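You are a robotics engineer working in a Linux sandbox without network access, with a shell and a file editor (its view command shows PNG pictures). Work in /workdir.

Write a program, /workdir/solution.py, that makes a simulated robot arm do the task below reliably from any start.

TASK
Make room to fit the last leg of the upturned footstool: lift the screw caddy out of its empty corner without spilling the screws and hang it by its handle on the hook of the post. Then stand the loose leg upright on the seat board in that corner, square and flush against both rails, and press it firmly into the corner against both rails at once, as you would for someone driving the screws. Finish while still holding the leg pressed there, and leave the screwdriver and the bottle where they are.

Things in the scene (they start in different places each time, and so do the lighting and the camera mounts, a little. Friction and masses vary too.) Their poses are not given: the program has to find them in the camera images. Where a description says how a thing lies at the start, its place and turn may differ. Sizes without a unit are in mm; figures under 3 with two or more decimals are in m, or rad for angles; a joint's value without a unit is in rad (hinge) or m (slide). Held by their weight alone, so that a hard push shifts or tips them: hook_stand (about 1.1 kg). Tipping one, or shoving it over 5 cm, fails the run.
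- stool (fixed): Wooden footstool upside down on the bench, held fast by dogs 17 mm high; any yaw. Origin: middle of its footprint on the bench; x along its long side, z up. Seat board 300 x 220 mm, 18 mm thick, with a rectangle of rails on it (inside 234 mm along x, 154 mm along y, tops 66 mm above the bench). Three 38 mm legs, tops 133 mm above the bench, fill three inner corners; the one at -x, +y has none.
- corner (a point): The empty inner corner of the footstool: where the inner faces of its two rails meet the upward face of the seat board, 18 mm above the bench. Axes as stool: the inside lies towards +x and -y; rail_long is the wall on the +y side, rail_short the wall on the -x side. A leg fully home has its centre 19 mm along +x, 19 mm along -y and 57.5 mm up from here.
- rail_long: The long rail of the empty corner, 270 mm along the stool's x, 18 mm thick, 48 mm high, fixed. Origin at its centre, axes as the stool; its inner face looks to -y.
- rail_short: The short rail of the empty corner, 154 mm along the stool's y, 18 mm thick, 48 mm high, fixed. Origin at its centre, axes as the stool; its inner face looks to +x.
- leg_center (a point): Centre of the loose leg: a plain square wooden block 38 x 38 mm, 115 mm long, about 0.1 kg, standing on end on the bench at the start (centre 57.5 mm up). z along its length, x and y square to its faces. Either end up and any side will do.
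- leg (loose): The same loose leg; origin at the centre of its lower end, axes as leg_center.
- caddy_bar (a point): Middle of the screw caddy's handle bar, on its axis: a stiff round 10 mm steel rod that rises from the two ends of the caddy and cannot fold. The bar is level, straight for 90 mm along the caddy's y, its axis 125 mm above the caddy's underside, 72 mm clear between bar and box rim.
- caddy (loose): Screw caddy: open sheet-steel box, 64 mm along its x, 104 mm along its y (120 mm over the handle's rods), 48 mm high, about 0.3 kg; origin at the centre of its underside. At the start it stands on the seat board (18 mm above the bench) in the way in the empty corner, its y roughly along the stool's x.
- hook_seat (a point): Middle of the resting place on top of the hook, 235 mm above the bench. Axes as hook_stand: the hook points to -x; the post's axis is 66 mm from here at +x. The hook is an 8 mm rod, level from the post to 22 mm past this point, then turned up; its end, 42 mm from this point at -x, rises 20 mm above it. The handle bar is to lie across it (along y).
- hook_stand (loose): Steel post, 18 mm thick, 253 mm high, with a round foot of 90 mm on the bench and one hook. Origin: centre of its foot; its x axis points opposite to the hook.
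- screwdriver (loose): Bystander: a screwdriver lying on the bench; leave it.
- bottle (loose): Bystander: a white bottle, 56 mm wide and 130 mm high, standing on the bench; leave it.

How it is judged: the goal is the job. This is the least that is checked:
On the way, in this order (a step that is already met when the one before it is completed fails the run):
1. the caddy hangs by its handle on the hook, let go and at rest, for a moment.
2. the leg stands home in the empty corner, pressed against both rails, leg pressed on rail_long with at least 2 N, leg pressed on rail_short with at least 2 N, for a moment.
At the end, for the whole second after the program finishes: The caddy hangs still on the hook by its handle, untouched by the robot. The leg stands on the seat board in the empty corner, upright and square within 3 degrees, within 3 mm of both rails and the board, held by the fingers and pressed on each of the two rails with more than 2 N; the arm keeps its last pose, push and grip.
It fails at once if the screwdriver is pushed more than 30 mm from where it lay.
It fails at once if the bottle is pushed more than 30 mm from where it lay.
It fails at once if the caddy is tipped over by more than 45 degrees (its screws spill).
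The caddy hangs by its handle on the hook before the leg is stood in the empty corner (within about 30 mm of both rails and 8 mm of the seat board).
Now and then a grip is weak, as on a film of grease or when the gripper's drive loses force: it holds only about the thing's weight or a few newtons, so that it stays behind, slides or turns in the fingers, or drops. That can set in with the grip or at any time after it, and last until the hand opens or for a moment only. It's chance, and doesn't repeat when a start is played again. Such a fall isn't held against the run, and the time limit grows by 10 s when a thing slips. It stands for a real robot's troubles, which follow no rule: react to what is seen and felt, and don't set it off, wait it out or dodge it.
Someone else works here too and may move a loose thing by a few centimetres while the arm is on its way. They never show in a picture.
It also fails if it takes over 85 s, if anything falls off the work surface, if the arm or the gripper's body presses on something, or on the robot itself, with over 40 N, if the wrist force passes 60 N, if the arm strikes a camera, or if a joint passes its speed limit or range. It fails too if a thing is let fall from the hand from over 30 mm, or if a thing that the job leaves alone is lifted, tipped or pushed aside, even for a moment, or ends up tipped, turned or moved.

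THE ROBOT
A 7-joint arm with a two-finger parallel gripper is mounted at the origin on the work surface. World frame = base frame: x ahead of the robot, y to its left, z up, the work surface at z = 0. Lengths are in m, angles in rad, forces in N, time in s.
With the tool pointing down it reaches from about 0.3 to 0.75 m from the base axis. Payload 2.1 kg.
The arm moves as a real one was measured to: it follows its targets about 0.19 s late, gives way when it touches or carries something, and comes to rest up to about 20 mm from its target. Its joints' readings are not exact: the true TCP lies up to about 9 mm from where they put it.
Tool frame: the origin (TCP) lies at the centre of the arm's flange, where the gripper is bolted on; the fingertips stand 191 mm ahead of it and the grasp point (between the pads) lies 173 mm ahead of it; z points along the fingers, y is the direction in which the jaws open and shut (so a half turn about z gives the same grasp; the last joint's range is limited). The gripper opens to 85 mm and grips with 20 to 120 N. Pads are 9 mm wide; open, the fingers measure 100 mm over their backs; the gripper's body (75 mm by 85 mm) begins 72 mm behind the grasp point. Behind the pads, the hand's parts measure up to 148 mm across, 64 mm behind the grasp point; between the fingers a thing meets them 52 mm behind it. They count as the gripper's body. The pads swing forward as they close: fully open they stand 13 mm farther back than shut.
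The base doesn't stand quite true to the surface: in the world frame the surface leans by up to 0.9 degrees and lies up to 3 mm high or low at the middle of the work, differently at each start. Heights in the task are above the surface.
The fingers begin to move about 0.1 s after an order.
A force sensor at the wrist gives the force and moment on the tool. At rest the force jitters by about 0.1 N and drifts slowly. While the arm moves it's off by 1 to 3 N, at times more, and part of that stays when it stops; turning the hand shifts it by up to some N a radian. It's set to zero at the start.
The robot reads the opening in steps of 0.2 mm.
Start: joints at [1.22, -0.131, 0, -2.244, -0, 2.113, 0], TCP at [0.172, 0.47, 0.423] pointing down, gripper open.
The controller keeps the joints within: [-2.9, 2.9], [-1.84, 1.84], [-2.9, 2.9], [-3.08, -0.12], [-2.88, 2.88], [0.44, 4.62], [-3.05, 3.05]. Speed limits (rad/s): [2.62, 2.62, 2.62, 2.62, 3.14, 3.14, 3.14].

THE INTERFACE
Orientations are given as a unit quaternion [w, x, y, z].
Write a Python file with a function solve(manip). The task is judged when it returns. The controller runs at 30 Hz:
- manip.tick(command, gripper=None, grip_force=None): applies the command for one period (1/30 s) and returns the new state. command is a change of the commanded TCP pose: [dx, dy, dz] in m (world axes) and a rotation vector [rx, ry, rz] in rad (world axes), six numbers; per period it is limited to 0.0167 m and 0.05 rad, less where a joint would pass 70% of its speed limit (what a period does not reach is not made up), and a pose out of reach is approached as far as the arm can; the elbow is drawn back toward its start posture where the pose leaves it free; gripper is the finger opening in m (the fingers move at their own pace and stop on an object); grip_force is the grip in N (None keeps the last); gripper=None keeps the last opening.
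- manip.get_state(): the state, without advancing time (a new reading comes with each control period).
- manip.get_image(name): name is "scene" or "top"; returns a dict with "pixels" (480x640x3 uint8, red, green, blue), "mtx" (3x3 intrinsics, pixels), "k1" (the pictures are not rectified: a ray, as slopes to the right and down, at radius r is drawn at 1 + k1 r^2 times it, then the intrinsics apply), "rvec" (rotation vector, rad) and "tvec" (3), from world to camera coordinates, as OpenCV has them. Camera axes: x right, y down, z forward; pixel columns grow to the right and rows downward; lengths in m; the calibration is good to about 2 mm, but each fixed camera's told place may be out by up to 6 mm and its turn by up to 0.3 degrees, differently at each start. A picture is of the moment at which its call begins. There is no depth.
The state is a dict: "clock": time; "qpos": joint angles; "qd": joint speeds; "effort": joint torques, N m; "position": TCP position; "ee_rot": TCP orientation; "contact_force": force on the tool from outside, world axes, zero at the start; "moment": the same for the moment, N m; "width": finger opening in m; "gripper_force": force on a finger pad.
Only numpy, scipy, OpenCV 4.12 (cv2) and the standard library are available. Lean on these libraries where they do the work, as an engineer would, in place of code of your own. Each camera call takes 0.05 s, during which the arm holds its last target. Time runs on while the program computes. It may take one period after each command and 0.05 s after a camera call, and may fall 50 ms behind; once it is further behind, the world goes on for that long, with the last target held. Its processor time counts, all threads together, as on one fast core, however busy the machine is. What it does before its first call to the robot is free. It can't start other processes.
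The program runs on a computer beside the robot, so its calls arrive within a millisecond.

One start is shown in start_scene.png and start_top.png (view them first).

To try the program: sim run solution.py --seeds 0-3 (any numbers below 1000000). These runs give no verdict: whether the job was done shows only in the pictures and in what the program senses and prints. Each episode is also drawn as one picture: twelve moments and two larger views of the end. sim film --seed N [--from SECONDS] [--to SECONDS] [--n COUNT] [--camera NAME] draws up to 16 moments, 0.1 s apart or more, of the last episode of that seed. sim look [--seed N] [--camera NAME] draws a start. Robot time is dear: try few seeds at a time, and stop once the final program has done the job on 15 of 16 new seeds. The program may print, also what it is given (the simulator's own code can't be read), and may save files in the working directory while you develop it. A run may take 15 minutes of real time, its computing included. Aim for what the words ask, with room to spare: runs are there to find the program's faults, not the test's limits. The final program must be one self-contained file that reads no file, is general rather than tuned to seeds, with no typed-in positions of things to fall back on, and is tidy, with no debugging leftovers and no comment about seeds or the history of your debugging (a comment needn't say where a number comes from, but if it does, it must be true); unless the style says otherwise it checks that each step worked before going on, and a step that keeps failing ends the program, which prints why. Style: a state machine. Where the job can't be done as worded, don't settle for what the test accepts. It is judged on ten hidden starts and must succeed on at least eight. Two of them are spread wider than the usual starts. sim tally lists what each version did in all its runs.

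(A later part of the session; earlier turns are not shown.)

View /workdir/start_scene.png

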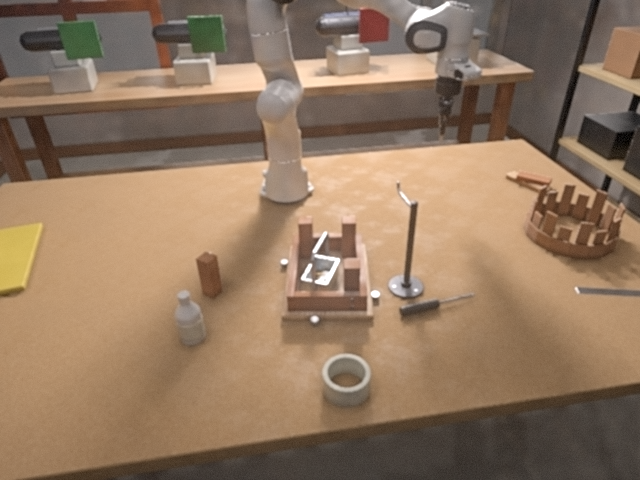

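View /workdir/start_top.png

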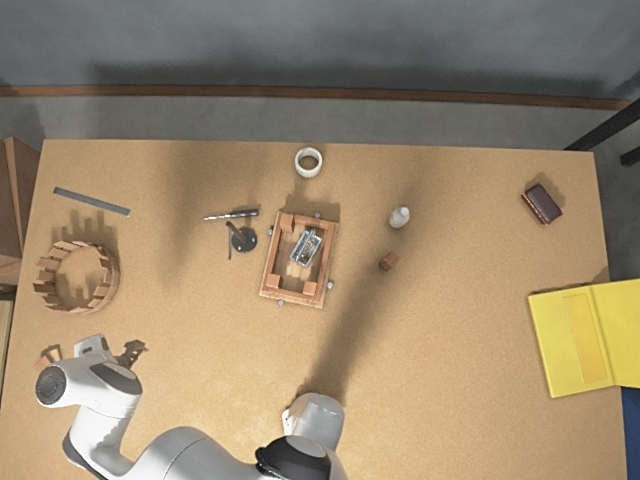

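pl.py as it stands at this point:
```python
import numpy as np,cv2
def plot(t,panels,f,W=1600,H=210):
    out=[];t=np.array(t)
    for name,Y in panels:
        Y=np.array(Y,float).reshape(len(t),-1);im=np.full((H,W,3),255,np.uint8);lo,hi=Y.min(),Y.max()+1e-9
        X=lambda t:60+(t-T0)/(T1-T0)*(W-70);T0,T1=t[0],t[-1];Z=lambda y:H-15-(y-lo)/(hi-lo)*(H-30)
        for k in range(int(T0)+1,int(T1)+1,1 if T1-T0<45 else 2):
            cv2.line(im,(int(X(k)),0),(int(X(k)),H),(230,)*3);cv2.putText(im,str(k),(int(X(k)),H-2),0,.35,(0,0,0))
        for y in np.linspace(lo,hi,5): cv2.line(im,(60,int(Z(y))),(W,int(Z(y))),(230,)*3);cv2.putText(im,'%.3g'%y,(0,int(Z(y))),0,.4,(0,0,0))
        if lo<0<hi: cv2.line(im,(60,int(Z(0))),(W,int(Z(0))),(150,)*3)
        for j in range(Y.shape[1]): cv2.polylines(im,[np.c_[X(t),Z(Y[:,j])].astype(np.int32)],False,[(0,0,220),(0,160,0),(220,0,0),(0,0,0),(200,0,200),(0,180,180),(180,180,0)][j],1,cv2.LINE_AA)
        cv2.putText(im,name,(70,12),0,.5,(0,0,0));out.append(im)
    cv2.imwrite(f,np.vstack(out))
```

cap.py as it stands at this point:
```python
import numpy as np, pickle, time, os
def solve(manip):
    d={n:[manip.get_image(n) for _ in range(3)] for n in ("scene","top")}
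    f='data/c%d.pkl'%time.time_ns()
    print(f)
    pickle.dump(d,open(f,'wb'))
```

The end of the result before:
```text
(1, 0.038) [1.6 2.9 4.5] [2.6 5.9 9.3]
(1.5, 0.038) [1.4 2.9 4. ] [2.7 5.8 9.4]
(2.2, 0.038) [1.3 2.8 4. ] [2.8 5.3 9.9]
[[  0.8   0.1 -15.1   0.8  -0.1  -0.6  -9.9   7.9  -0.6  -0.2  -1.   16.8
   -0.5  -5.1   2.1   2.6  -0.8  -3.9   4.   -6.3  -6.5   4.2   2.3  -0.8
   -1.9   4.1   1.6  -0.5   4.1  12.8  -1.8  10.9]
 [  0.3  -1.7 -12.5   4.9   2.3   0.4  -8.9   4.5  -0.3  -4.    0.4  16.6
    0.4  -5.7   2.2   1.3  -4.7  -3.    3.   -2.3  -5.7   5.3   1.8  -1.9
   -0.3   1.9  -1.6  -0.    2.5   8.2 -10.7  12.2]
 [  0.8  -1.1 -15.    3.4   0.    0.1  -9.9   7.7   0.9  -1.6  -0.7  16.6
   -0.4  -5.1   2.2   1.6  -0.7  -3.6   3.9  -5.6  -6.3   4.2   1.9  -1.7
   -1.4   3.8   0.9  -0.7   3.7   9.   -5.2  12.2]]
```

```bash
cd /workdir; cat > arm.py <<'E'


def stand_solids(stand):
    return [(stand * Pose((0, 0, 0.127)), np.array([0.01, 0.01, 0.127])),
            (stand * Pose((-0.056, 0, 0.242)), np.array([0.056, 0.005, 0.015]))]


def caddy_solids(caddy):
    return CADDY.solids(caddy) + [(caddy * Pose((0, 0, -0.036)), np.array([0.005, 0.06, 0.041]))]


def clearance(points, boxes):
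    """Distance from each point to the nearest box."""
    return np.min([norm(np.maximum(abs(pose.inverse()(points)) - half, 0), axis=-1) for pose, half in boxes], 0)


# ---------------------------------------------------------------- the arm

DT = 1 / 30
LAG_TICKS = 7
GRASP_DEPTH = 0.173
DOWN = turn(np.pi * X)
# Link lengths and twists (a, d, alpha), to know what the arm hides from the cameras.
LINKS = [(0, 0.333, 0), (0, 0, -1), (0, 0.316, 1), (0.0825, 0, 1), (-0.0825, 0.384, -1), (0, 0, 1), (0.088, 0, 1)]


class Setback(Exception):
    """A step did not work; the state machine goes to that step's recovery."""


def pointing_down(yaw):
    return turn(yaw * Z) @ DOWN


def hand_points(opening):
    """Points on the outside of the hand, from the grasp point."""
    half = opening / 2
    levels = [(0.005, half + 0.008, 0.018), (0.01, half + 0.009, 0), (0.012, half + 0.014, -0.02),
              (0.016, half + 0.03, -0.04), (0.018, 0.074, -0.064), (0.018, 0.074, -0.1),
              (0.035, 0.035, -0.072), (0.035, 0.035, -0.11), (0.035, 0.035, -0.15), (0.04, 0.04, -0.19)]
    return np.array([(sx * x, sy * y, z) for x, y, z in levels for sx in (-1, 1) for sy in (-1, 1)])


def trajectory(start, vias, goal, speed, ease=0.45):
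    """One pose per period along a smoothed polyline; the turning is done between the vias."""
    points = np.array([start.p, *vias, goal.p])
    times = np.r_[0, np.cumsum(norm(np.diff(points, axis=0), axis=1) / speed + 1e-4)]
    swing = rotvec_of(goal.R @ start.R.T)
    first, last = (1, -2) if len(vias) > 1 else (0, -1)
    share = np.clip((times - times[first]) / (times[last] - times[first]), 0, 1)
    times = times + share * max(0, norm(swing) / 1.2 - (times[last] - times[first]))
    window = np.hanning(round(ease / DT) + 2)
    clock = np.arange(-len(window) + 3, times[-1] / DT + len(window) - 1) * DT
    track = np.array([np.convolve(np.interp(clock, times, column), window / window.sum(), "valid")
                      for column in (*points.T, share)]).T
    return [Pose(row[:3], turn(row[3] * swing) @ start.R) for row in track]


def route(start, goal, body, obstacles, speed):
    """The shortest of some up-across-down paths that keeps the body (points on the hand) clear."""
    side = unit(np.cross(Z, goal.p - start.p))
    plans = []
    for rise, detour in product(np.arange(0, 0.25, 0.03), (0, -0.05, 0.05, -0.1, 0.1, -0.17, 0.17)):
        z = max(start.p[2], goal.p[2]) + rise
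        a, b = np.r_[start.p[:2], z], np.r_[goal.p[:2], z]
        middle = (a + b) / 2 + detour * side
        if norm(middle[:2]) > 0.28:
            plans.append((2 * rise + norm(middle - a) + norm(b - middle), [a, middle, b]))
    best = None
    for _, vias in [(0, [])] + sorted(plans, key=lambda plan: plan[0]):
        path = trajectory(start, vias, goal, speed)
        probes = [start] + path[::2] + [goal]
        gaps = clearance(np.array([pose(body) for pose in probes]), obstacles).min(1)
        at = np.array([pose.p for pose in probes])
        wanted = np.minimum(gaps[0] + 0.15 * norm(at - start.p, axis=1), gaps[-1] + 0.15 * norm(at - goal.p, axis=1))
        lack = (np.minimum(wanted - 0.003, 0.035) - gaps).max()
        if lack <= 0:
            return path
        if best is None or lack < best[0] - 0.002:
            best = lack, path
    return best[1]


class Arm:
    """Steers the grasp point; an integral trim takes out the arm's sag and friction."""

    def __init__(self, manip):
        self.manip = manip
        self.wrenches = deque(maxlen=8)
        self.read(manip.get_state())
        self.sent = self.flange
        self.target = self.pose
        self.past = deque([self.target] * LAG_TICKS, maxlen=LAG_TICKS)
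        self.trim, self.zero = np.zeros(6), np.zeros(6)
        self.opening, self.grip_force = 0.085, 20
        self.held_width = None

    def read(self, state):
        self.state = state
        self.flange = Pose(state["position"], Rotation.from_quat(np.roll(state["ee_rot"], -1)).as_matrix())
        self.pose = self.flange * Pose(GRASP_DEPTH * Z)
        self.wrenches.append(np.r_[state["contact_force"], state["moment"]])

    def wrench(self, readings=3):
        return np.mean(list(self.wrenches)[-readings:], axis=0) - self.zero

    def tare(self):
        self.zero = np.mean(self.wrenches, axis=0)

    def step(self, target=None, steered=np.eye(3)):
        """One period. The position is corrected only in the directions that `steered` keeps."""
        self.target = target or self.target
        due = self.past[0]
        miss, twist = steered @ (due.p - self.pose.p), rotvec_of(due.R @ self.pose.R.T)
        self.trim[:3] += DT * (2.0 * limited(miss, 0.008) + 2.0 * limited(miss, 0.0015))
        self.trim[3:] += DT * (2.0 * limited(twist, 0.03) + 2.0 * limited(twist, 0.006))
        self.trim = np.r_[limited(self.trim[:3], 0.06), limited(self.trim[3:], 0.25)]
        self.past.append(self.target)
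        wanted = self.target.moved(self.trim[:3], self.trim[3:]) * Pose(-GRASP_DEPTH * Z)
        shift, swing = limited(wanted.p - self.sent.p, 0.0165), limited(rotvec_of(wanted.R @ self.sent.R.T), 0.049)
        self.sent = self.sent.moved(shift, swing)
        self.read(self.manip.tick(np.r_[shift, swing], self.opening, self.grip_force))
        if self.held_width and self.state["width"] < 0.55 * self.held_width:
            self.held_width = None
            raise Setback("it slipped out of the fingers")

    def wait(self, seconds):
        for _ in range(round(seconds / DT)):
            self.step()

    def settle(self, within=0.002, seconds=1.2):
        for _ in range(round(seconds / DT)):
            if norm(self.target.p - self.pose.p) < within and norm(rotvec_of(self.target.R @ self.pose.R.T)) < 5 * within:
                break
            self.step()

    def follow(self, path, guard=None):
        for pose in path:
            self.step(pose)
            if guard and norm(self.wrench()[:3]) > guard:
                self.stop()
                raise Setback("the hand met something on its way")

    def move(self, goal, speed, guard=None):
        self.follow(trajectory(self.target, [], goal, speed, 0.35), guard)

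    def stop(self):
        """Take back the orders that the arm has not yet followed."""
        self.target = self.past[0]
        self.past.extend([self.target] * LAG_TICKS)

    def accept_place(self):
        """Make the present position the target, without changing the orders sent."""
        gap = self.pose.p - self.target.p
        self.trim[:3] -= gap
        self.target = self.target.moved(gap)
        self.past.extend([self.target] * LAG_TICKS)

    def push(self, axes, forces):
        """One period of pushing with the forces along the axes, holding the place in the others."""
        axes = np.array(axes)
        lack = forces + axes @ self.wrench(2)[:3]
        gain = 0.0035 - 0.0015 * abs(axes[:, 2])
        self.step(self.target.moved(DT * np.clip(gain * lack, -0.02, 0.02) @ axes), np.eye(3) - axes.T @ axes)

    def lower_until(self, force, depth, speed=0.02):
        """Go down until something bears the force; False if nothing does within the depth."""
        for _ in range(round(depth / speed / DT) + LAG_TICKS):
            if self.wrench()[2] > force:
                self.stop()
                return True
            self.step(self.target.moved(-speed * DT * Z))
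        return False

    def jaws(self, opening, speed):
        start = self.state["width"]
        for self.opening in np.linspace(start, opening, 2 + int(abs(opening - start) / speed / DT))[1:]:
            self.step()

    def grip(self, width, force):
        """Close gently on a thing of that width, giving way sideways to centre on it, then squeeze."""
        self.grip_force = 20
        across = [self.target.R[:, 1]]
        for self.opening in np.arange(self.state["width"], width - 0.006, -0.06 * DT):
            self.push(across, 0)
        self.opening = 0.0
        for self.grip_force in np.minimum(np.linspace(20, 1.6 * force, 12), force):
            self.push(across, 0)
        self.accept_place()
        if abs(self.state["width"] - width) > 0.005:
            raise Setback(f"the fingers closed to {1000 * self.state['width']:.0f} mm, not {1000 * width:.0f} mm")
        self.held_width = width

    def release(self, opening):
        self.held_width, self.grip_force = None, 20
        self.wait(0.15)
        self.jaws(min(opening, self.state["width"] + 0.006), 0.015)
        self.jaws(opening, 0.1)
        self.wait(0.15)

    def solids(self):
        """Rough boxes around the links and the hand."""
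        frames = [Pose()]
        for (a, d, alpha), q in zip(LINKS, self.state["qpos"]):
            frames.append(frames[-1] * Pose(a * X, turn(alpha * np.pi / 2 * X)) * Pose(d * Z, turn(q * Z)))
        boxes = []
        for i, j, radius in ((2, 4, 0.09), (4, 5, 0.1), (5, 7, 0.07)):
            link = frames[j].p - frames[i].p
            boxes.append((Pose(frames[i].p + link / 2, np.linalg.svd([link])[2].T),
                          np.array([norm(link) / 2 + 0.06, radius, radius])))
        finger = self.state["width"] / 2 + 0.005
        parts = [((0, 0, -0.24), (0.06, 0.06, 0.07)), ((0, 0, -0.125), (0.042, 0.045, 0.055)),
                 ((0, 0, -0.07), (0.02, 0.07, 0.04)),
                 ((0, finger, -0.01), (0.008, 0.006, 0.028)), ((0, -finger, -0.01), (0.008, 0.006, 0.028))]
        return boxes + [(self.pose * Pose(centre), np.array(half)) for centre, half in parts]
E
cat > job.py <<'E'


# ---------------------------------------------------------------- the job

BAR_GRIP_OFFSET = 0.025  # along the bar, which leaves its middle free for the hook
BAR_OPENING = 0.044
LEG_GRIP_HEIGHT = 0.085
LEG_OPENING = 0.072
PRESS_FORCE = 9.0
ATTEMPTS = 4


class Job:
    """The state machine: each state is a method that returns the next state."""

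    def __init__(self, manip):
        self.manip = manip
        self.arm = Arm(manip)
        self.shifts = np.zeros((2, 2))

    def run(self):
        state = self.survey
        while state:
            self.say(state.__name__)
            try:
                state = state()
            except Setback as setback:
                self.say(setback)
                return

    def say(self, text):
        print(f"{self.manip.get_state()['clock']:5.1f} s  {text}")

    def look(self, frames=1):
        return [View([self.manip.get_image(name) for _ in range(frames)], shift)
                for name, shift in zip(("scene", "top"), self.shifts)]

    def obstacles(self, without=None):
        boxes = STOOL.solids(self.stool) + stand_solids(self.stand) + bottle_solids(self.bottle)
        if without is not CADDY:
            boxes += caddy_solids(self.caddy)
        if without is not LEG:
            boxes += LEG.solids(self.leg)
        return boxes

    def travel(self, goal, load=None, speed=0.35):
        body = hand_points(self.arm.held_width or self.arm.opening)
        if load:
            body = np.vstack([body, self.in_hand(load.edges[:, :3])])
        self.arm.follow(route(self.arm.target, goal, body, self.obstacles(load), speed))

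    def easiest(self, poses, opening, thing, extra=lambda pose: 0):
        """Of hand poses that all would do, the one with room around it and little turning."""
        def cost(pose):
            wrist = wrap(np.arctan2(pose.p[1], pose.p[0]) - pose.yaw)
            gap = clearance(pose(hand_points(opening)), self.obstacles(thing)).min()
            return (abs(wrap(pose.yaw - self.arm.target.yaw)) + 0.5 * abs(wrist) + 100 * (abs(wrist) > 2.0)
                    + 300 * max(0, 0.025 - gap) + extra(pose))
        return min(poses, key=cost)

    def survey(self):
        views = self.look(2)
        self.stool = stool = find_stool(views).pose
        self.shifts = [view.shift for view in views]
        places = bench_places(views, stool, 0)
        self.stand = find_stand(views, places).pose
        self.bottle = find_bottle(views, places[norm(places - self.stand.p, axis=1) > 0.06]).pose
        places = grid(stool.p + Z * .143, .095, .005)
        self.caddy = search(CADDY, places[over_stool(stool, places, -.058)], yaws(np.pi, 24), views, blockers=STOOL.solids(stool)).pose
        pl = bench_places(views, stool, .0575)
        pl = pl[(norm((pl-self.stand.p)[:,:2],axis=1)>.055)&(norm((pl-self.bottle.p)[:,:2],axis=1)>.04)]
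        l0 = search(LEG,pl,yaws(np.pi/2,4),views,tries=6);bl2=STOOL.solids(stool)+bottle_solids(self.bottle)
        self.leg = search(LEG,grid(l0.pose.p,.009,.003),yaws(np.pi/2,9),views,UPRIGHT,bl2).pose
        for _ in range(2): self.leg = polish_leg(self.leg, views, blockers=bl2)
        return self.reach_caddy

    def reach_caddy(self):
        grasps = [Pose(self.caddy(side * BAR_GRIP_OFFSET * Y), pointing_down(self.caddy.yaw + way * np.pi / 2))
                  for side, way in product((-1, 1), repeat=2)]
        self.grasp = self.easiest(grasps, BAR_OPENING, CADDY)
        self.arm.opening = BAR_OPENING
        self.travel(self.grasp.moved(0.05 * Z))
        self.arm.settle()
        self.look()
        return self.grasp_caddy

    def grasp_caddy(self):
        arm = self.arm
        arm.wait(0.2)
        arm.tare()
        arm.move(self.grasp, 0.07, guard=6)
        arm.settle()
        self.look()
        arm.grip(2 * BAR_RADIUS, 100)
        self.in_hand = self.grasp.inverse() * self.caddy
        arm.move(arm.target.moved(0.135 * Z), 0.12, guard=15)
        return self.carry_caddy

    def carry_caddy(self):
        arm = self.arm
        bar = self.stand(HOOK_SEAT + (-0.09, 0, 0.048))
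        turns = [pointing_down(self.stand.yaw + way * np.pi / 2) for way in (-1, 1)]
        self.travel(self.easiest([Pose(bar - R @ self.in_hand.p, R) for R in turns], 0.01, CADDY), CADDY, 0.25)
        arm.settle()
        views = self.look()
        fit = slide_over(CADDY, arm.pose * self.in_hand, views[0], 0.021, arm.solids())
        self.say(f"{fit.match} {(fit.pose.p - arm.pose(self.in_hand.p)).round(4)} weight {arm.wrench(8)[2]}")
        self.in_hand = arm.pose.inverse() * fit.pose
        return self.hang_caddy

    def hang_caddy(self):
        arm = self.arm

        def bar_at(x, z):
            return Pose(self.stand(HOOK_SEAT + (x, 0, z)) - arm.target.R @ self.in_hand.p, arm.target.R)

        arm.tare()
        arm.move(bar_at(-0.003, 0.048), 0.08, guard=4)
        arm.move(bar_at(-0.003, 0.02), 0.06, guard=5)
        arm.settle()
        self.look()
        if not arm.lower_until(1.8, 0.035, 0.015):
            raise Setback("the handle did not meet the hook")
        self.say(self.stand.inverse()(arm.pose(self.in_hand.p)) - HOOK_SEAT)
        arm.accept_place()
        arm.release(0.036)
        arm.move(arm.target.moved(0.06 * Z), 0.12)
        self.caddy = self.stand * Pose(HOOK_SEAT + BAR_RADIUS * Z)
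        self.look()
        return self.reach_leg

    def reach_leg(self):
        point = self.leg.p + (LEG_GRIP_HEIGHT - LEG_LENGTH / 2) * Z
        self.grasp = self.easiest([Pose(point, R) for R in yaws(2 * np.pi, 4, pointing_down(self.leg.yaw))], LEG_OPENING, LEG)
        self.arm.opening = LEG_OPENING
        self.travel(self.grasp.moved(0.075 * Z))
        self.arm.settle()
        self.look()
        return self.grasp_leg

    def grasp_leg(self):
        arm = self.arm
        arm.wait(0.2)
        arm.tare()
        arm.move(self.grasp, 0.08, guard=6)
        arm.settle(0.0015)
        self.look()
        arm.grip(LEG_SIDE, 120)
        self.say(f"width {arm.state['width']}")
        self.in_hand = self.grasp.inverse() * self.leg
        arm.move(arm.target.moved(0.04 * Z), 0.1, guard=15)
        return self.carry_leg

    def carry_leg(self):
        arm = self.arm
        point = self.stool(CORNER + (0.037, -0.037, LEG_GRIP_HEIGHT + 0.075))
        self.travel(self.easiest([Pose(point, R) for R in yaws(2 * np.pi, 4, pointing_down(self.stool.yaw))], LEG_SIDE, LEG), LEG, 0.25)
        arm.settle()
        self.look()
        return self.seat_leg

    def seat_leg(self):
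        arm = self.arm
        arm.wait(0.2)
        arm.tare()
        arm.move(arm.target.moved(-0.06 * Z), 0.06, guard=5)
        arm.settle()
        arm.wait(0.25)
        arm.tare()
        if not arm.lower_until(2, 0.035):
            raise Setback("the leg did not meet the seat board")
        self.say(self.stool.inverse()(arm.pose.p) - CORNER)
        return self.press_leg

    def press_leg(self):
        arm = self.arm
        axes = np.array([-Z, Y, -X]) @ self.stool.R.T
        for forces, T in (((1.5, 5), 3), ((1.5, 2.5, 6), 3), ((3, PRESS_FORCE, PRESS_FORCE), 3)):
            for _ in range(T * 30):
                arm.push(axes[:len(forces)], forces)
            self.say(f"{self.stool.inverse()(arm.pose.p) - CORNER} {axes @ arm.wrench()[:3]}")
        self.look()
        for ax in axes:
            for w in [1] * 30 + [-1] * 60 + [1] * 30:
                d = ax * w * np.radians(3) / 30
                arm.target = arm.target.moved(np.cross(d, 0.06 * Z), d)
                arm.push(axes, forces)


def solve(manip):
    Job(manip).run()
E
cat > wrap.py <<'E'

import pickle,time,traceback
class Rec:
    def __init__(s,m): s.m=m;s.log=[];s.ims=[];s.job=None
    def get_state(s): return s.m.get_state()
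    def tick(s,*a):
        r=s.m.tick(*a);A=s.job.arm;s.log.append(dict(r,tp=A.past[0].p,tR=A.past[0].R,trim=A.trim.copy(),zero=A.zero.copy()));return r
    def get_image(s,n):
        st=s.m.get_state();r=s.m.get_image(n);s.ims.append((n,r,st,s.poses()));return r
    def poses(s): return {k:(v.p,v.R) for k,v in vars(s.job).items() if isinstance(v,Pose)}
def solve(manip):
    np.set_printoptions(precision=4,suppress=True)
    r=Rec(manip);r.job=Job(r)
    try: r.job.run()
    except Exception: print(traceback.format_exc())
    finally:
        f='data/c%d.pkl'%time.time_ns();print(f);pickle.dump(dict(log=r.log,ims=r.ims,poses=r.poses(),shifts=r.job.shifts),open(f,'wb'))
E
cat > run.sh <<'E'
cat vis.py arm.py job.py > solution.py; cat solution.py wrap.py $2 > dev.py
sim run dev.py --seeds $1 | awk '/^seed/{s=$2; sub(":","",s)} /data\/c/{system("mv " $1 " data/r" s ".pkl");next} {print}'
E
cat > lp.py <<'E'
import pickle,sys
from solution import *
from pl import plot
d=pickle.load(open(f'data/r{sys.argv[1]}.pkl','rb'));t0,t1=map(float,sys.argv[2:4]);log=[l for l in d['log'] if t0<l['clock']<t1]
g=lambda k:np.array([l[k] for l in log]);S=Pose(*d['poses']['stool'])
R=Rotation.from_quat(np.roll(g('ee_rot'),-1,1)).as_matrix();p=g('position')+R[:,:,2]*.173
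F=g('contact_force')-g('zero')[:,:3];M=g('moment')-g('zero')[:,3:];Mp=M-np.cross(R[:,:,2]*(.173+.061),F)
plot(g('clock'),[('perr',1e3*(p-g('tp')).clip(-.012,.012)@S.R),('rerr',np.degrees(rotvec_of(R@g('tR').transpose(0,2,1))).clip(-3,3)@S.R),('pos-end',1e3*((p-p[-1])@S.R).clip(-.025,.025)),('rot-end',np.degrees(rotvec_of(R@g('tR')[-1].T)).clip(-4,4)@S.R),('F',F@S.R),('M pivot',(Mp@S.R).clip(-.7,.7)),('w,gf',np.c_[g('width')*1e3,g('gripper_force')])],'pics/p.png')
E
bash run.sh 0-1; python3 lp.py 0 0 90
```

View /workdir/pics/p.png

```text
seed 0: ran (12.14 s, 1.57 s of it while the program computed)
  peaks (forces smoothed over 0.04 s; joint_speed as a share of its limit): {'wrist_N': 4.52, 'joint_speed': 0.39}
  printed:
      0.0 s  survey
      1.5 s  reach_caddy
      5.5 s  grasp_caddy
     10.1 s  carry_caddy
     10.8 s  it slipped out of the fingers
seed 1: ran (9.92 s, 1.39 s of it while the program computed)
  peaks (forces smoothed over 0.04 s; joint_speed as a share of its limit): {'wrist_N': 2.12, 'joint_speed': 0.32}
  printed:
      0.0 s  survey
      1.6 s  reach_caddy
      5.3 s  grasp_caddy
      8.6 s  it slipped out of the fingers
seed 0 drawn, picture: /workdir/pics/film_39_0.png
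seed 1 drawn, picture: /workdir/pics/film_39_1.png
2 run
```

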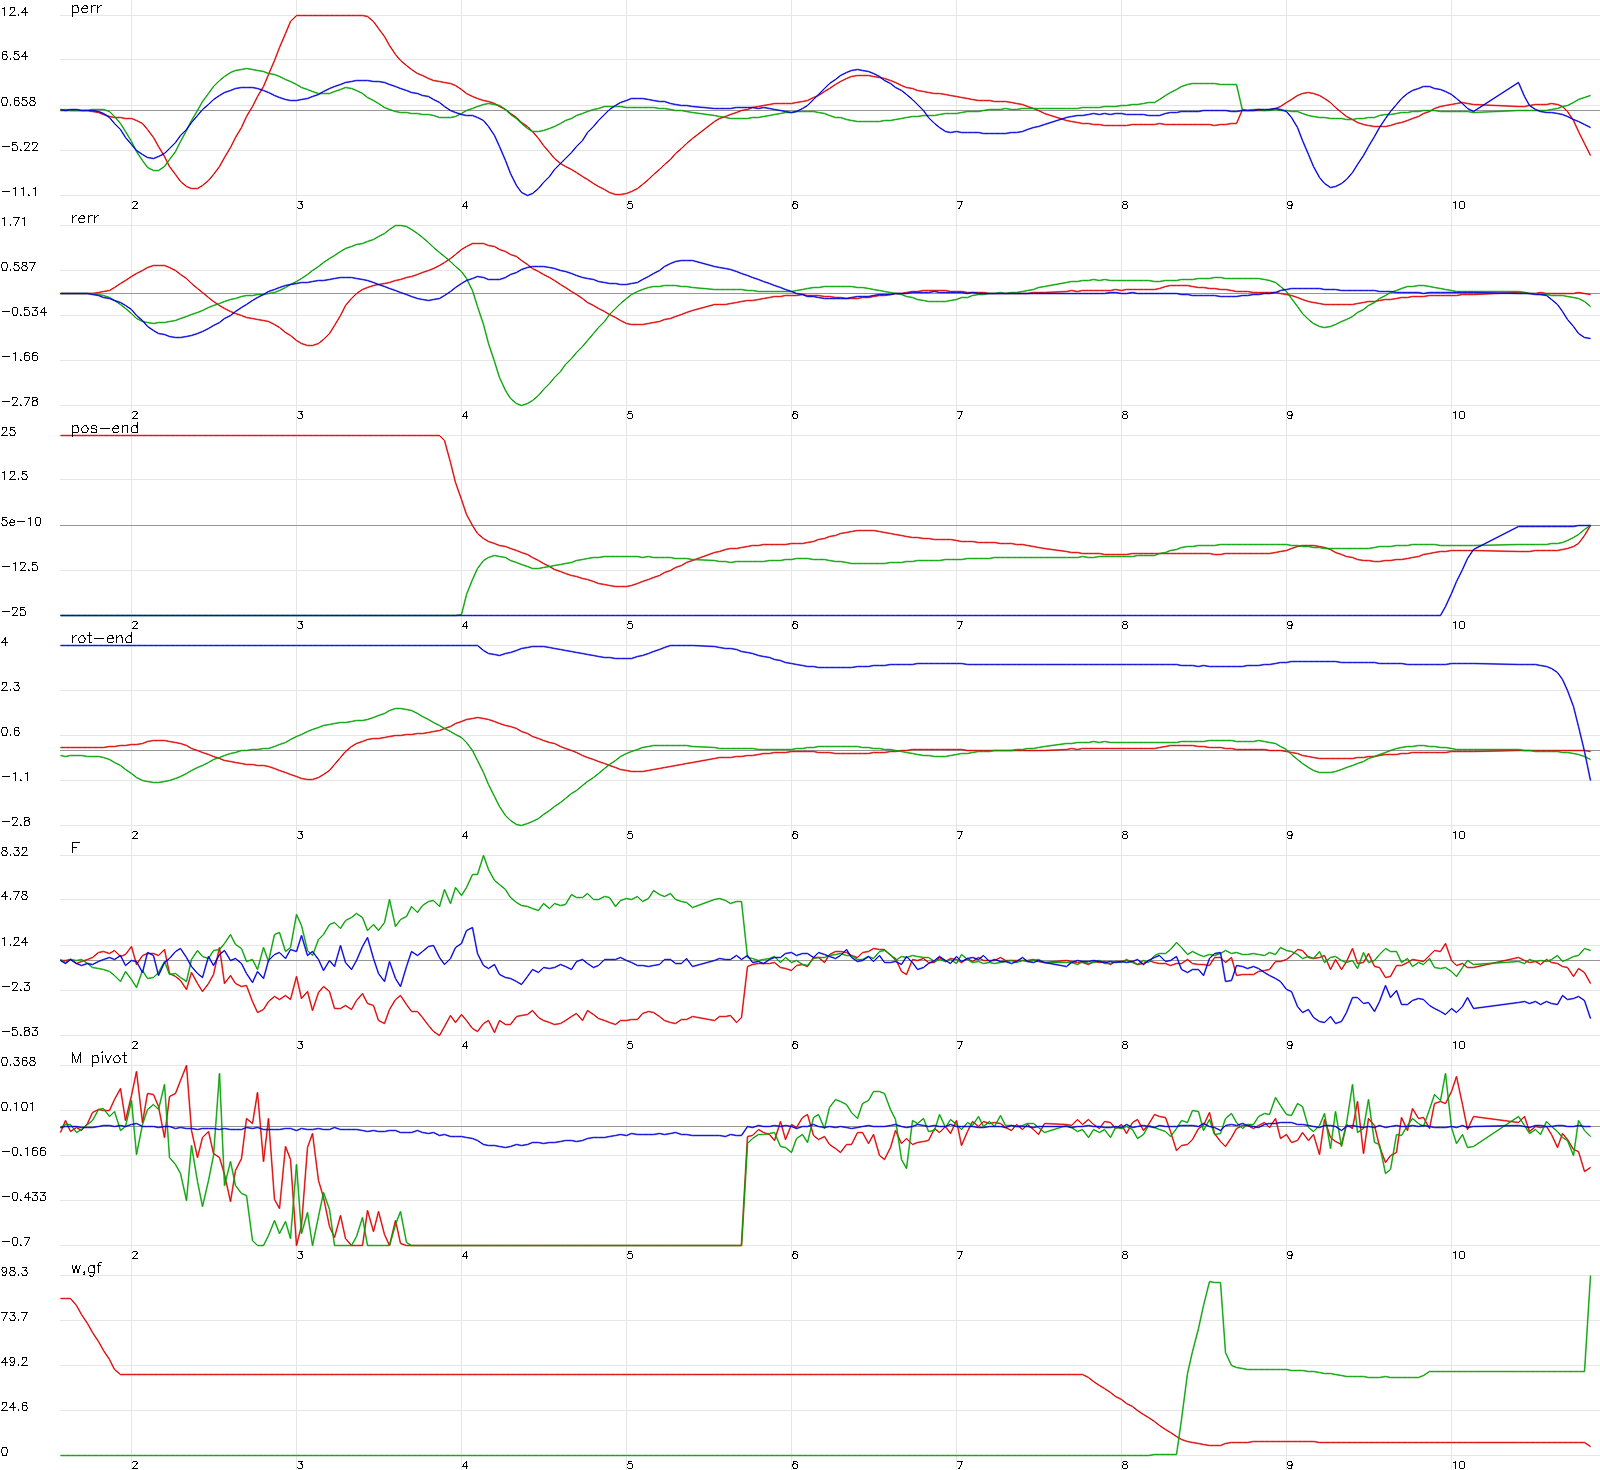

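```bash
cd /workdir; python3 - <<'E'
import pickle
for s,t in((0,8.2),(1,7.9)):
    for i,l in enumerate(pickle.load(open(f'data/r{s}.pkl','rb'))['log']):
        if l['clock']>t and (l['clock']<t+.75 or i%6==0 or l['clock']>10.7): print(s,round(l['clock'],2),round(l['width']*1e3,1),round(l['gripper_force'],1),(l['contact_force']-l['zero'][:3]).round(1),(l['moment']-l['zero'][3:]).round(3))
E
sim film --seed 0 --from 8 --to 11 --n 6
```

View /workdir/pics/film_39_0.png

```text
0 8.23 16.2 0.4 [ 0.3 -0.6  0.4] [-0.193 -0.066  0.009]
0 8.27 14.2 0.4 [ 0.3 -0.6 -0.1] [-0.187 -0.048  0.004]
0 8.3 12.2 0.4 [ 0.5 -0.8  0. ] [-0.176 -0.056  0.002]
0 8.33 10.3 0.4 [ 0.3 -1.4  0.3] [-0.193 -0.055  0.   ]
0 8.37 8.5 19.2 [ 0.3 -1.  -0.7] [-0.119 -0.097  0.01 ]
0 8.4 7.4 44.3 [-0.1 -0.5 -1. ] [-0.015  0.003  0.007]
0 8.43 6.8 56.7 [ 0.3 -0.7 -0.7] [-0.076 -0.151  0.008]
0 8.47 6.2 69.3 [ 0.3 -0.5 -0.7] [-0.096 -0.164  0.004]
0 8.5 5.7 81.8 [ 0.3 -0.3 -1.2] [-0.075 -0.062  0.02 ]
0 8.53 5.1 94.9 [ 0.4 -0.5  0.2] [-0.188 -0.156  0.001]
0 8.57 5.1 94.2 [-0.2 -0.4  0.6] [-0.06   0.095 -0.002]
0 8.6 5.1 94.1 [-0.2 -0.6  0.7] [-0.056  0.1   -0.022]
0 8.63 6.5 56.0 [ 0.2 -0.8 -1.6] [-0.058 -0.081  0.005]
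0 8.67 6.9 49.1 [-0.2 -0.6 -1.5] [-0.062 -0.03   0.015]
0 8.7 7.1 47.6 [ 1.2 -0.6 -0.4] [-0.118 -0.32   0.008]
0 8.73 7.1 47.1 [ 1.1 -0.4 -0.4] [-0.103 -0.251  0.018]
0 8.77 7.1 46.8 [ 1.1 -0.4 -0.6] [-0.101 -0.273  0.006]
0 8.8 7.2 46.7 [ 1.2 -0.4 -0.5] [-0.087 -0.287  0.005]
0 8.83 7.2 46.7 [ 0.9 -0.4 -0.6] [-0.093 -0.266 -0.002]
0 8.87 7.2 46.7 [ 0.8 -0.4 -0.9] [-0.104 -0.275  0.015]
0 8.9 7.2 46.7 [ 0.8 -0.6 -1.1] [-0.119 -0.252  0.022]
0 8.93 7.2 46.7 [ 0.1 -0.5 -1.4] [-0.142 -0.206  0.019]
0 8.97 7.2 46.7 [ 0.1 -1.  -1.6] [-0.156 -0.149  0.024]
0 9.17 7.2 45.4 [-0.2 -0.2 -4.5] [-0.013  0.052  0.002]
0 9.37 7.1 43.1 [ 0.   0.1 -4. ] [ 0.008 -0.035  0.004]
0 9.57 7.1 42.6 [ 0.6 -0.4 -3.2] [-0.002 -0.025  0.009]
0 9.77 7.1 42.5 [-0.2  0.4 -3.1] [-0.009 -0.014  0.011]
0 9.97 6.9 45.5 [-1.4  0.4 -4.2] [-0.01   0.002 -0.005]
0 10.41 6.9 45.5 [-0.2  0.1 -3.2] [-0.004 -0.006  0.007]
0 10.61 6.9 45.5 [ 0.1 -0.1 -3.4] [ 0.021 -0.027  0.001]
0 10.71 6.9 45.6 [ 0.6 -0.  -3. ] [ 0.061 -0.047  0.   ]
0 10.74 6.9 45.5 [ 1.3 -0.2 -2.9] [ 0.057 -0.122  0.001]
0 10.78 6.9 45.5 [ 0.6 -0.4 -2.8] [ 0.059 -0.172  0.009]
0 10.81 6.9 45.5 [ 1.1 -0.8 -3.1] [ 0.067 -0.201  0.002]
0 10.84 4.5 98.3 [ 1.8 -0.7 -4.5] [ 0.076 -0.351  0.004]
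1 7.92 28.2 0.0 [-0.3 -0.   0. ] [ 0.014 -0.002 -0.01 ]
1 7.96 26.3 0.5 [-0.4 -0.7  0.8] [-0.273  0.11  -0.015]
1 7.99 24.2 0.5 [-0.6 -0.7  1.2] [-0.257  0.132 -0.004]
1 8.03 22.2 0.5 [-0.7 -0.4  0.8] [-0.263  0.138 -0.001]
1 8.06 20.2 0.5 [-1.  -0.4  0.9] [-0.264  0.123  0.   ]
1 8.09 18.3 0.5 [-0.6 -0.9  0.9] [-0.271  0.107  0.005]
1 8.12 16.2 0.5 [-0.2 -0.9  0.8] [-0.283  0.094 -0.006]
1 8.16 14.2 0.5 [-0.1 -0.8  0.7] [-0.288  0.084  0.005]
1 8.19 12.2 0.5 [-0.4 -0.6  0.6] [-0.272  0.078  0.001]
1 8.22 10.3 0.5 [-0.5 -0.9  0.8] [-0.262  0.063 -0.006]
1 8.26 8.6 19.7 [-0.7 -0.8  0.4] [-0.227  0.147  0.008]
1 8.29 7.4 44.3 [-1.3 -0.5 -0. ] [-0.194  0.228 -0.007]
1 8.32 6.8 56.8 [-1.3 -0.8  1.2] [-0.295  0.256 -0.002]
1 8.36 6.3 69.3 [-1.2 -1.1  0.9] [-0.275  0.238 -0.015]
1 8.39 5.7 81.8 [-1.1 -1.1  1.2] [-0.296  0.216 -0.004]
1 8.43 5.3 94.4 [-1.  -1.1  0.9] [-0.297  0.17  -0.008]
1 8.46 5.1 98.0 [-0.7 -1.   0.7] [-0.304  0.117 -0.005]
1 8.49 5.1 98.0 [-0.3 -0.8  0.6] [-0.278  0.09   0.007]
1 8.53 5.1 98.0 [-0.5 -0.8  0.6] [-0.261  0.046  0.013]
1 8.56 5.1 98.0 [-0.3 -1.   0.6] [-0.25   0.007  0.017]
1 8.59 5.1 98.0 [-0.1 -0.8  0.5] [-0.236 -0.028  0.025]
1 8.62 5.1 98.0 [ 0.2 -0.9  0.5] [-0.242 -0.071  0.025]
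picture: /workdir/pics/part_0_0.png
```

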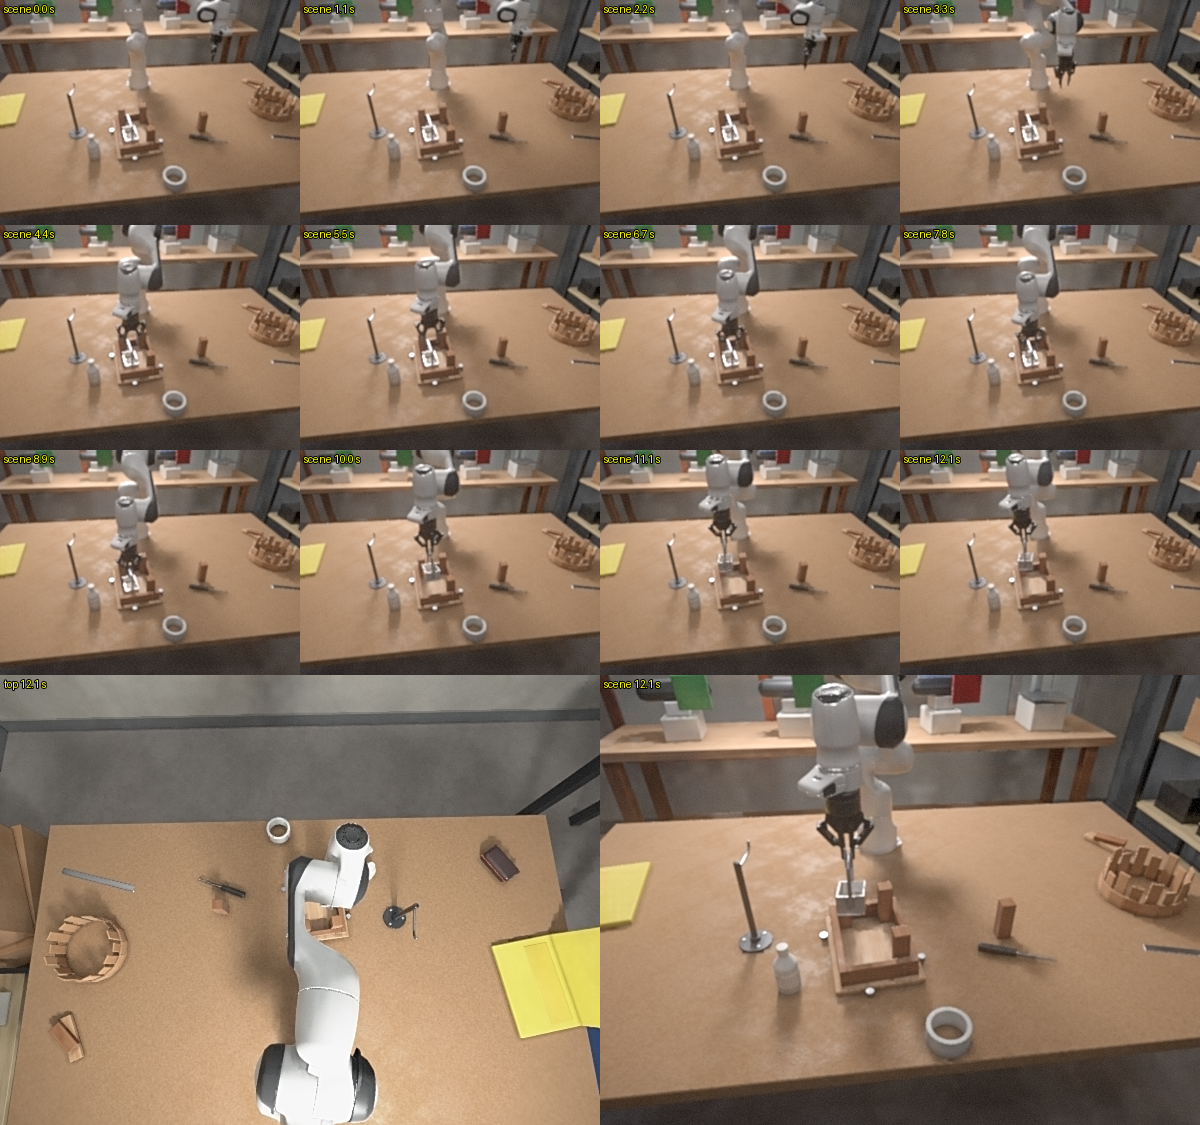

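```bash
cd /workdir; python3 - <<'E'
s=open('arm.py').read()
s=s.replace('0.55 * self.held_width','0.25 * self.held_width')
a=s.index('    def grip(');b=s.index('    def release')
s=s[:a]+'''    def grip(self, width, force):
        """Close gently on a thing of that width, then squeeze."""
        self.grip_force = 20
        self.jaws(width - 0.006, 0.06)
        self.opening = 0.0
        for self.grip_force in np.linspace(20, force, 8):
            self.step()
        self.wait(0.15)
        gap = self.state["width"] + PAD_GIVE * self.state["gripper_force"]
        if abs(gap - width) > 0.006:
            raise Setback(f"the fingers closed to {1000 * gap:.0f} mm, not {1000 * width:.0f} mm")
        self.held_width = width

'''+s[b:]
s=s.replace("DOWN = turn","PAD_GIVE = 4e-5  # m of opening lost per N of squeeze\nDOWN = turn")
open('arm.py','w').write(s)
E
sed -i 's/BAR_RADIUS, 100/BAR_RADIUS, 80/' job.py; bash run.sh 0-1; python3 lp.py 1 28 90
```

View /workdir/pics/p.png

```text
seed 0: ran (57.77 s, 1.6 s of it while the program computed)
  peaks (forces smoothed over 0.04 s; joint_speed as a share of its limit): {'wrist_N': 16.67, 'joint_speed': 0.39}
  printed:
      0.0 s  survey
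      1.6 s  reach_caddy
      5.5 s  grasp_caddy
     10.2 s  carry_caddy
     14.0 s  0.5671415492128911 [-0.0026  0.0017  0.0047] weight -3.4412198984616604
     14.0 s  hang_caddy
     18.7 s  [-0.0047  0.0023  0.0075]
     20.6 s  reach_leg
     24.8 s  grasp_leg
     27.5 s  width 0.035787
     28.3 s  carry_leg
     32.6 s  seat_leg
     35.4 s  [ 0.0361 -0.0367  0.0841]
     35.4 s  press_leg
     38.4 s  [ 0.0368 -0.0132  0.0842] [-2.0945 -4.1522 -2.2995]
     41.4 s  [ 0.0184 -0.0135  0.0844] [-2.1445 -2.6397 -4.8678]
     44.4 s  [ 0.018  -0.0128  0.0846] [-4.3967 -8.5996 -9.1685]
seed 1: ran (55.58 s, 1.61 s of it while the program computed)
  peaks (forces smoothed over 0.04 s; joint_speed as a share of its limit): {'wrist_N': 16.13, 'joint_speed': 0.33}
  printed:
      0.0 s  survey
      1.6 s  reach_caddy
      5.3 s  grasp_caddy
     10.0 s  carry_caddy
     13.8 s  0.49456009447787125 [0.0023 0.0114 0.0074] weight -3.818811304562002
     13.8 s  hang_caddy
     17.9 s  [-0.0052 -0.0013  0.0136]
     19.8 s  reach_leg
     23.6 s  grasp_leg
     26.3 s  width 0.035636
     27.0 s  carry_leg
     30.3 s  seat_leg
     33.2 s  [ 0.0358 -0.0373  0.0833]
     33.2 s  press_leg
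     36.2 s  [ 0.0376 -0.0124  0.0835] [-1.6967 -3.509  -0.7862]
     39.2 s  [ 0.0125 -0.0124  0.0837] [-2.1324 -2.4602 -4.2298]
     42.2 s  [ 0.0124 -0.0117  0.0836] [-4.1851 -8.9728 -9.7635]
seed 0 drawn, picture: /workdir/pics/film_41_0.png
seed 1 drawn, picture: /workdir/pics/film_41_1.png
2 run
```

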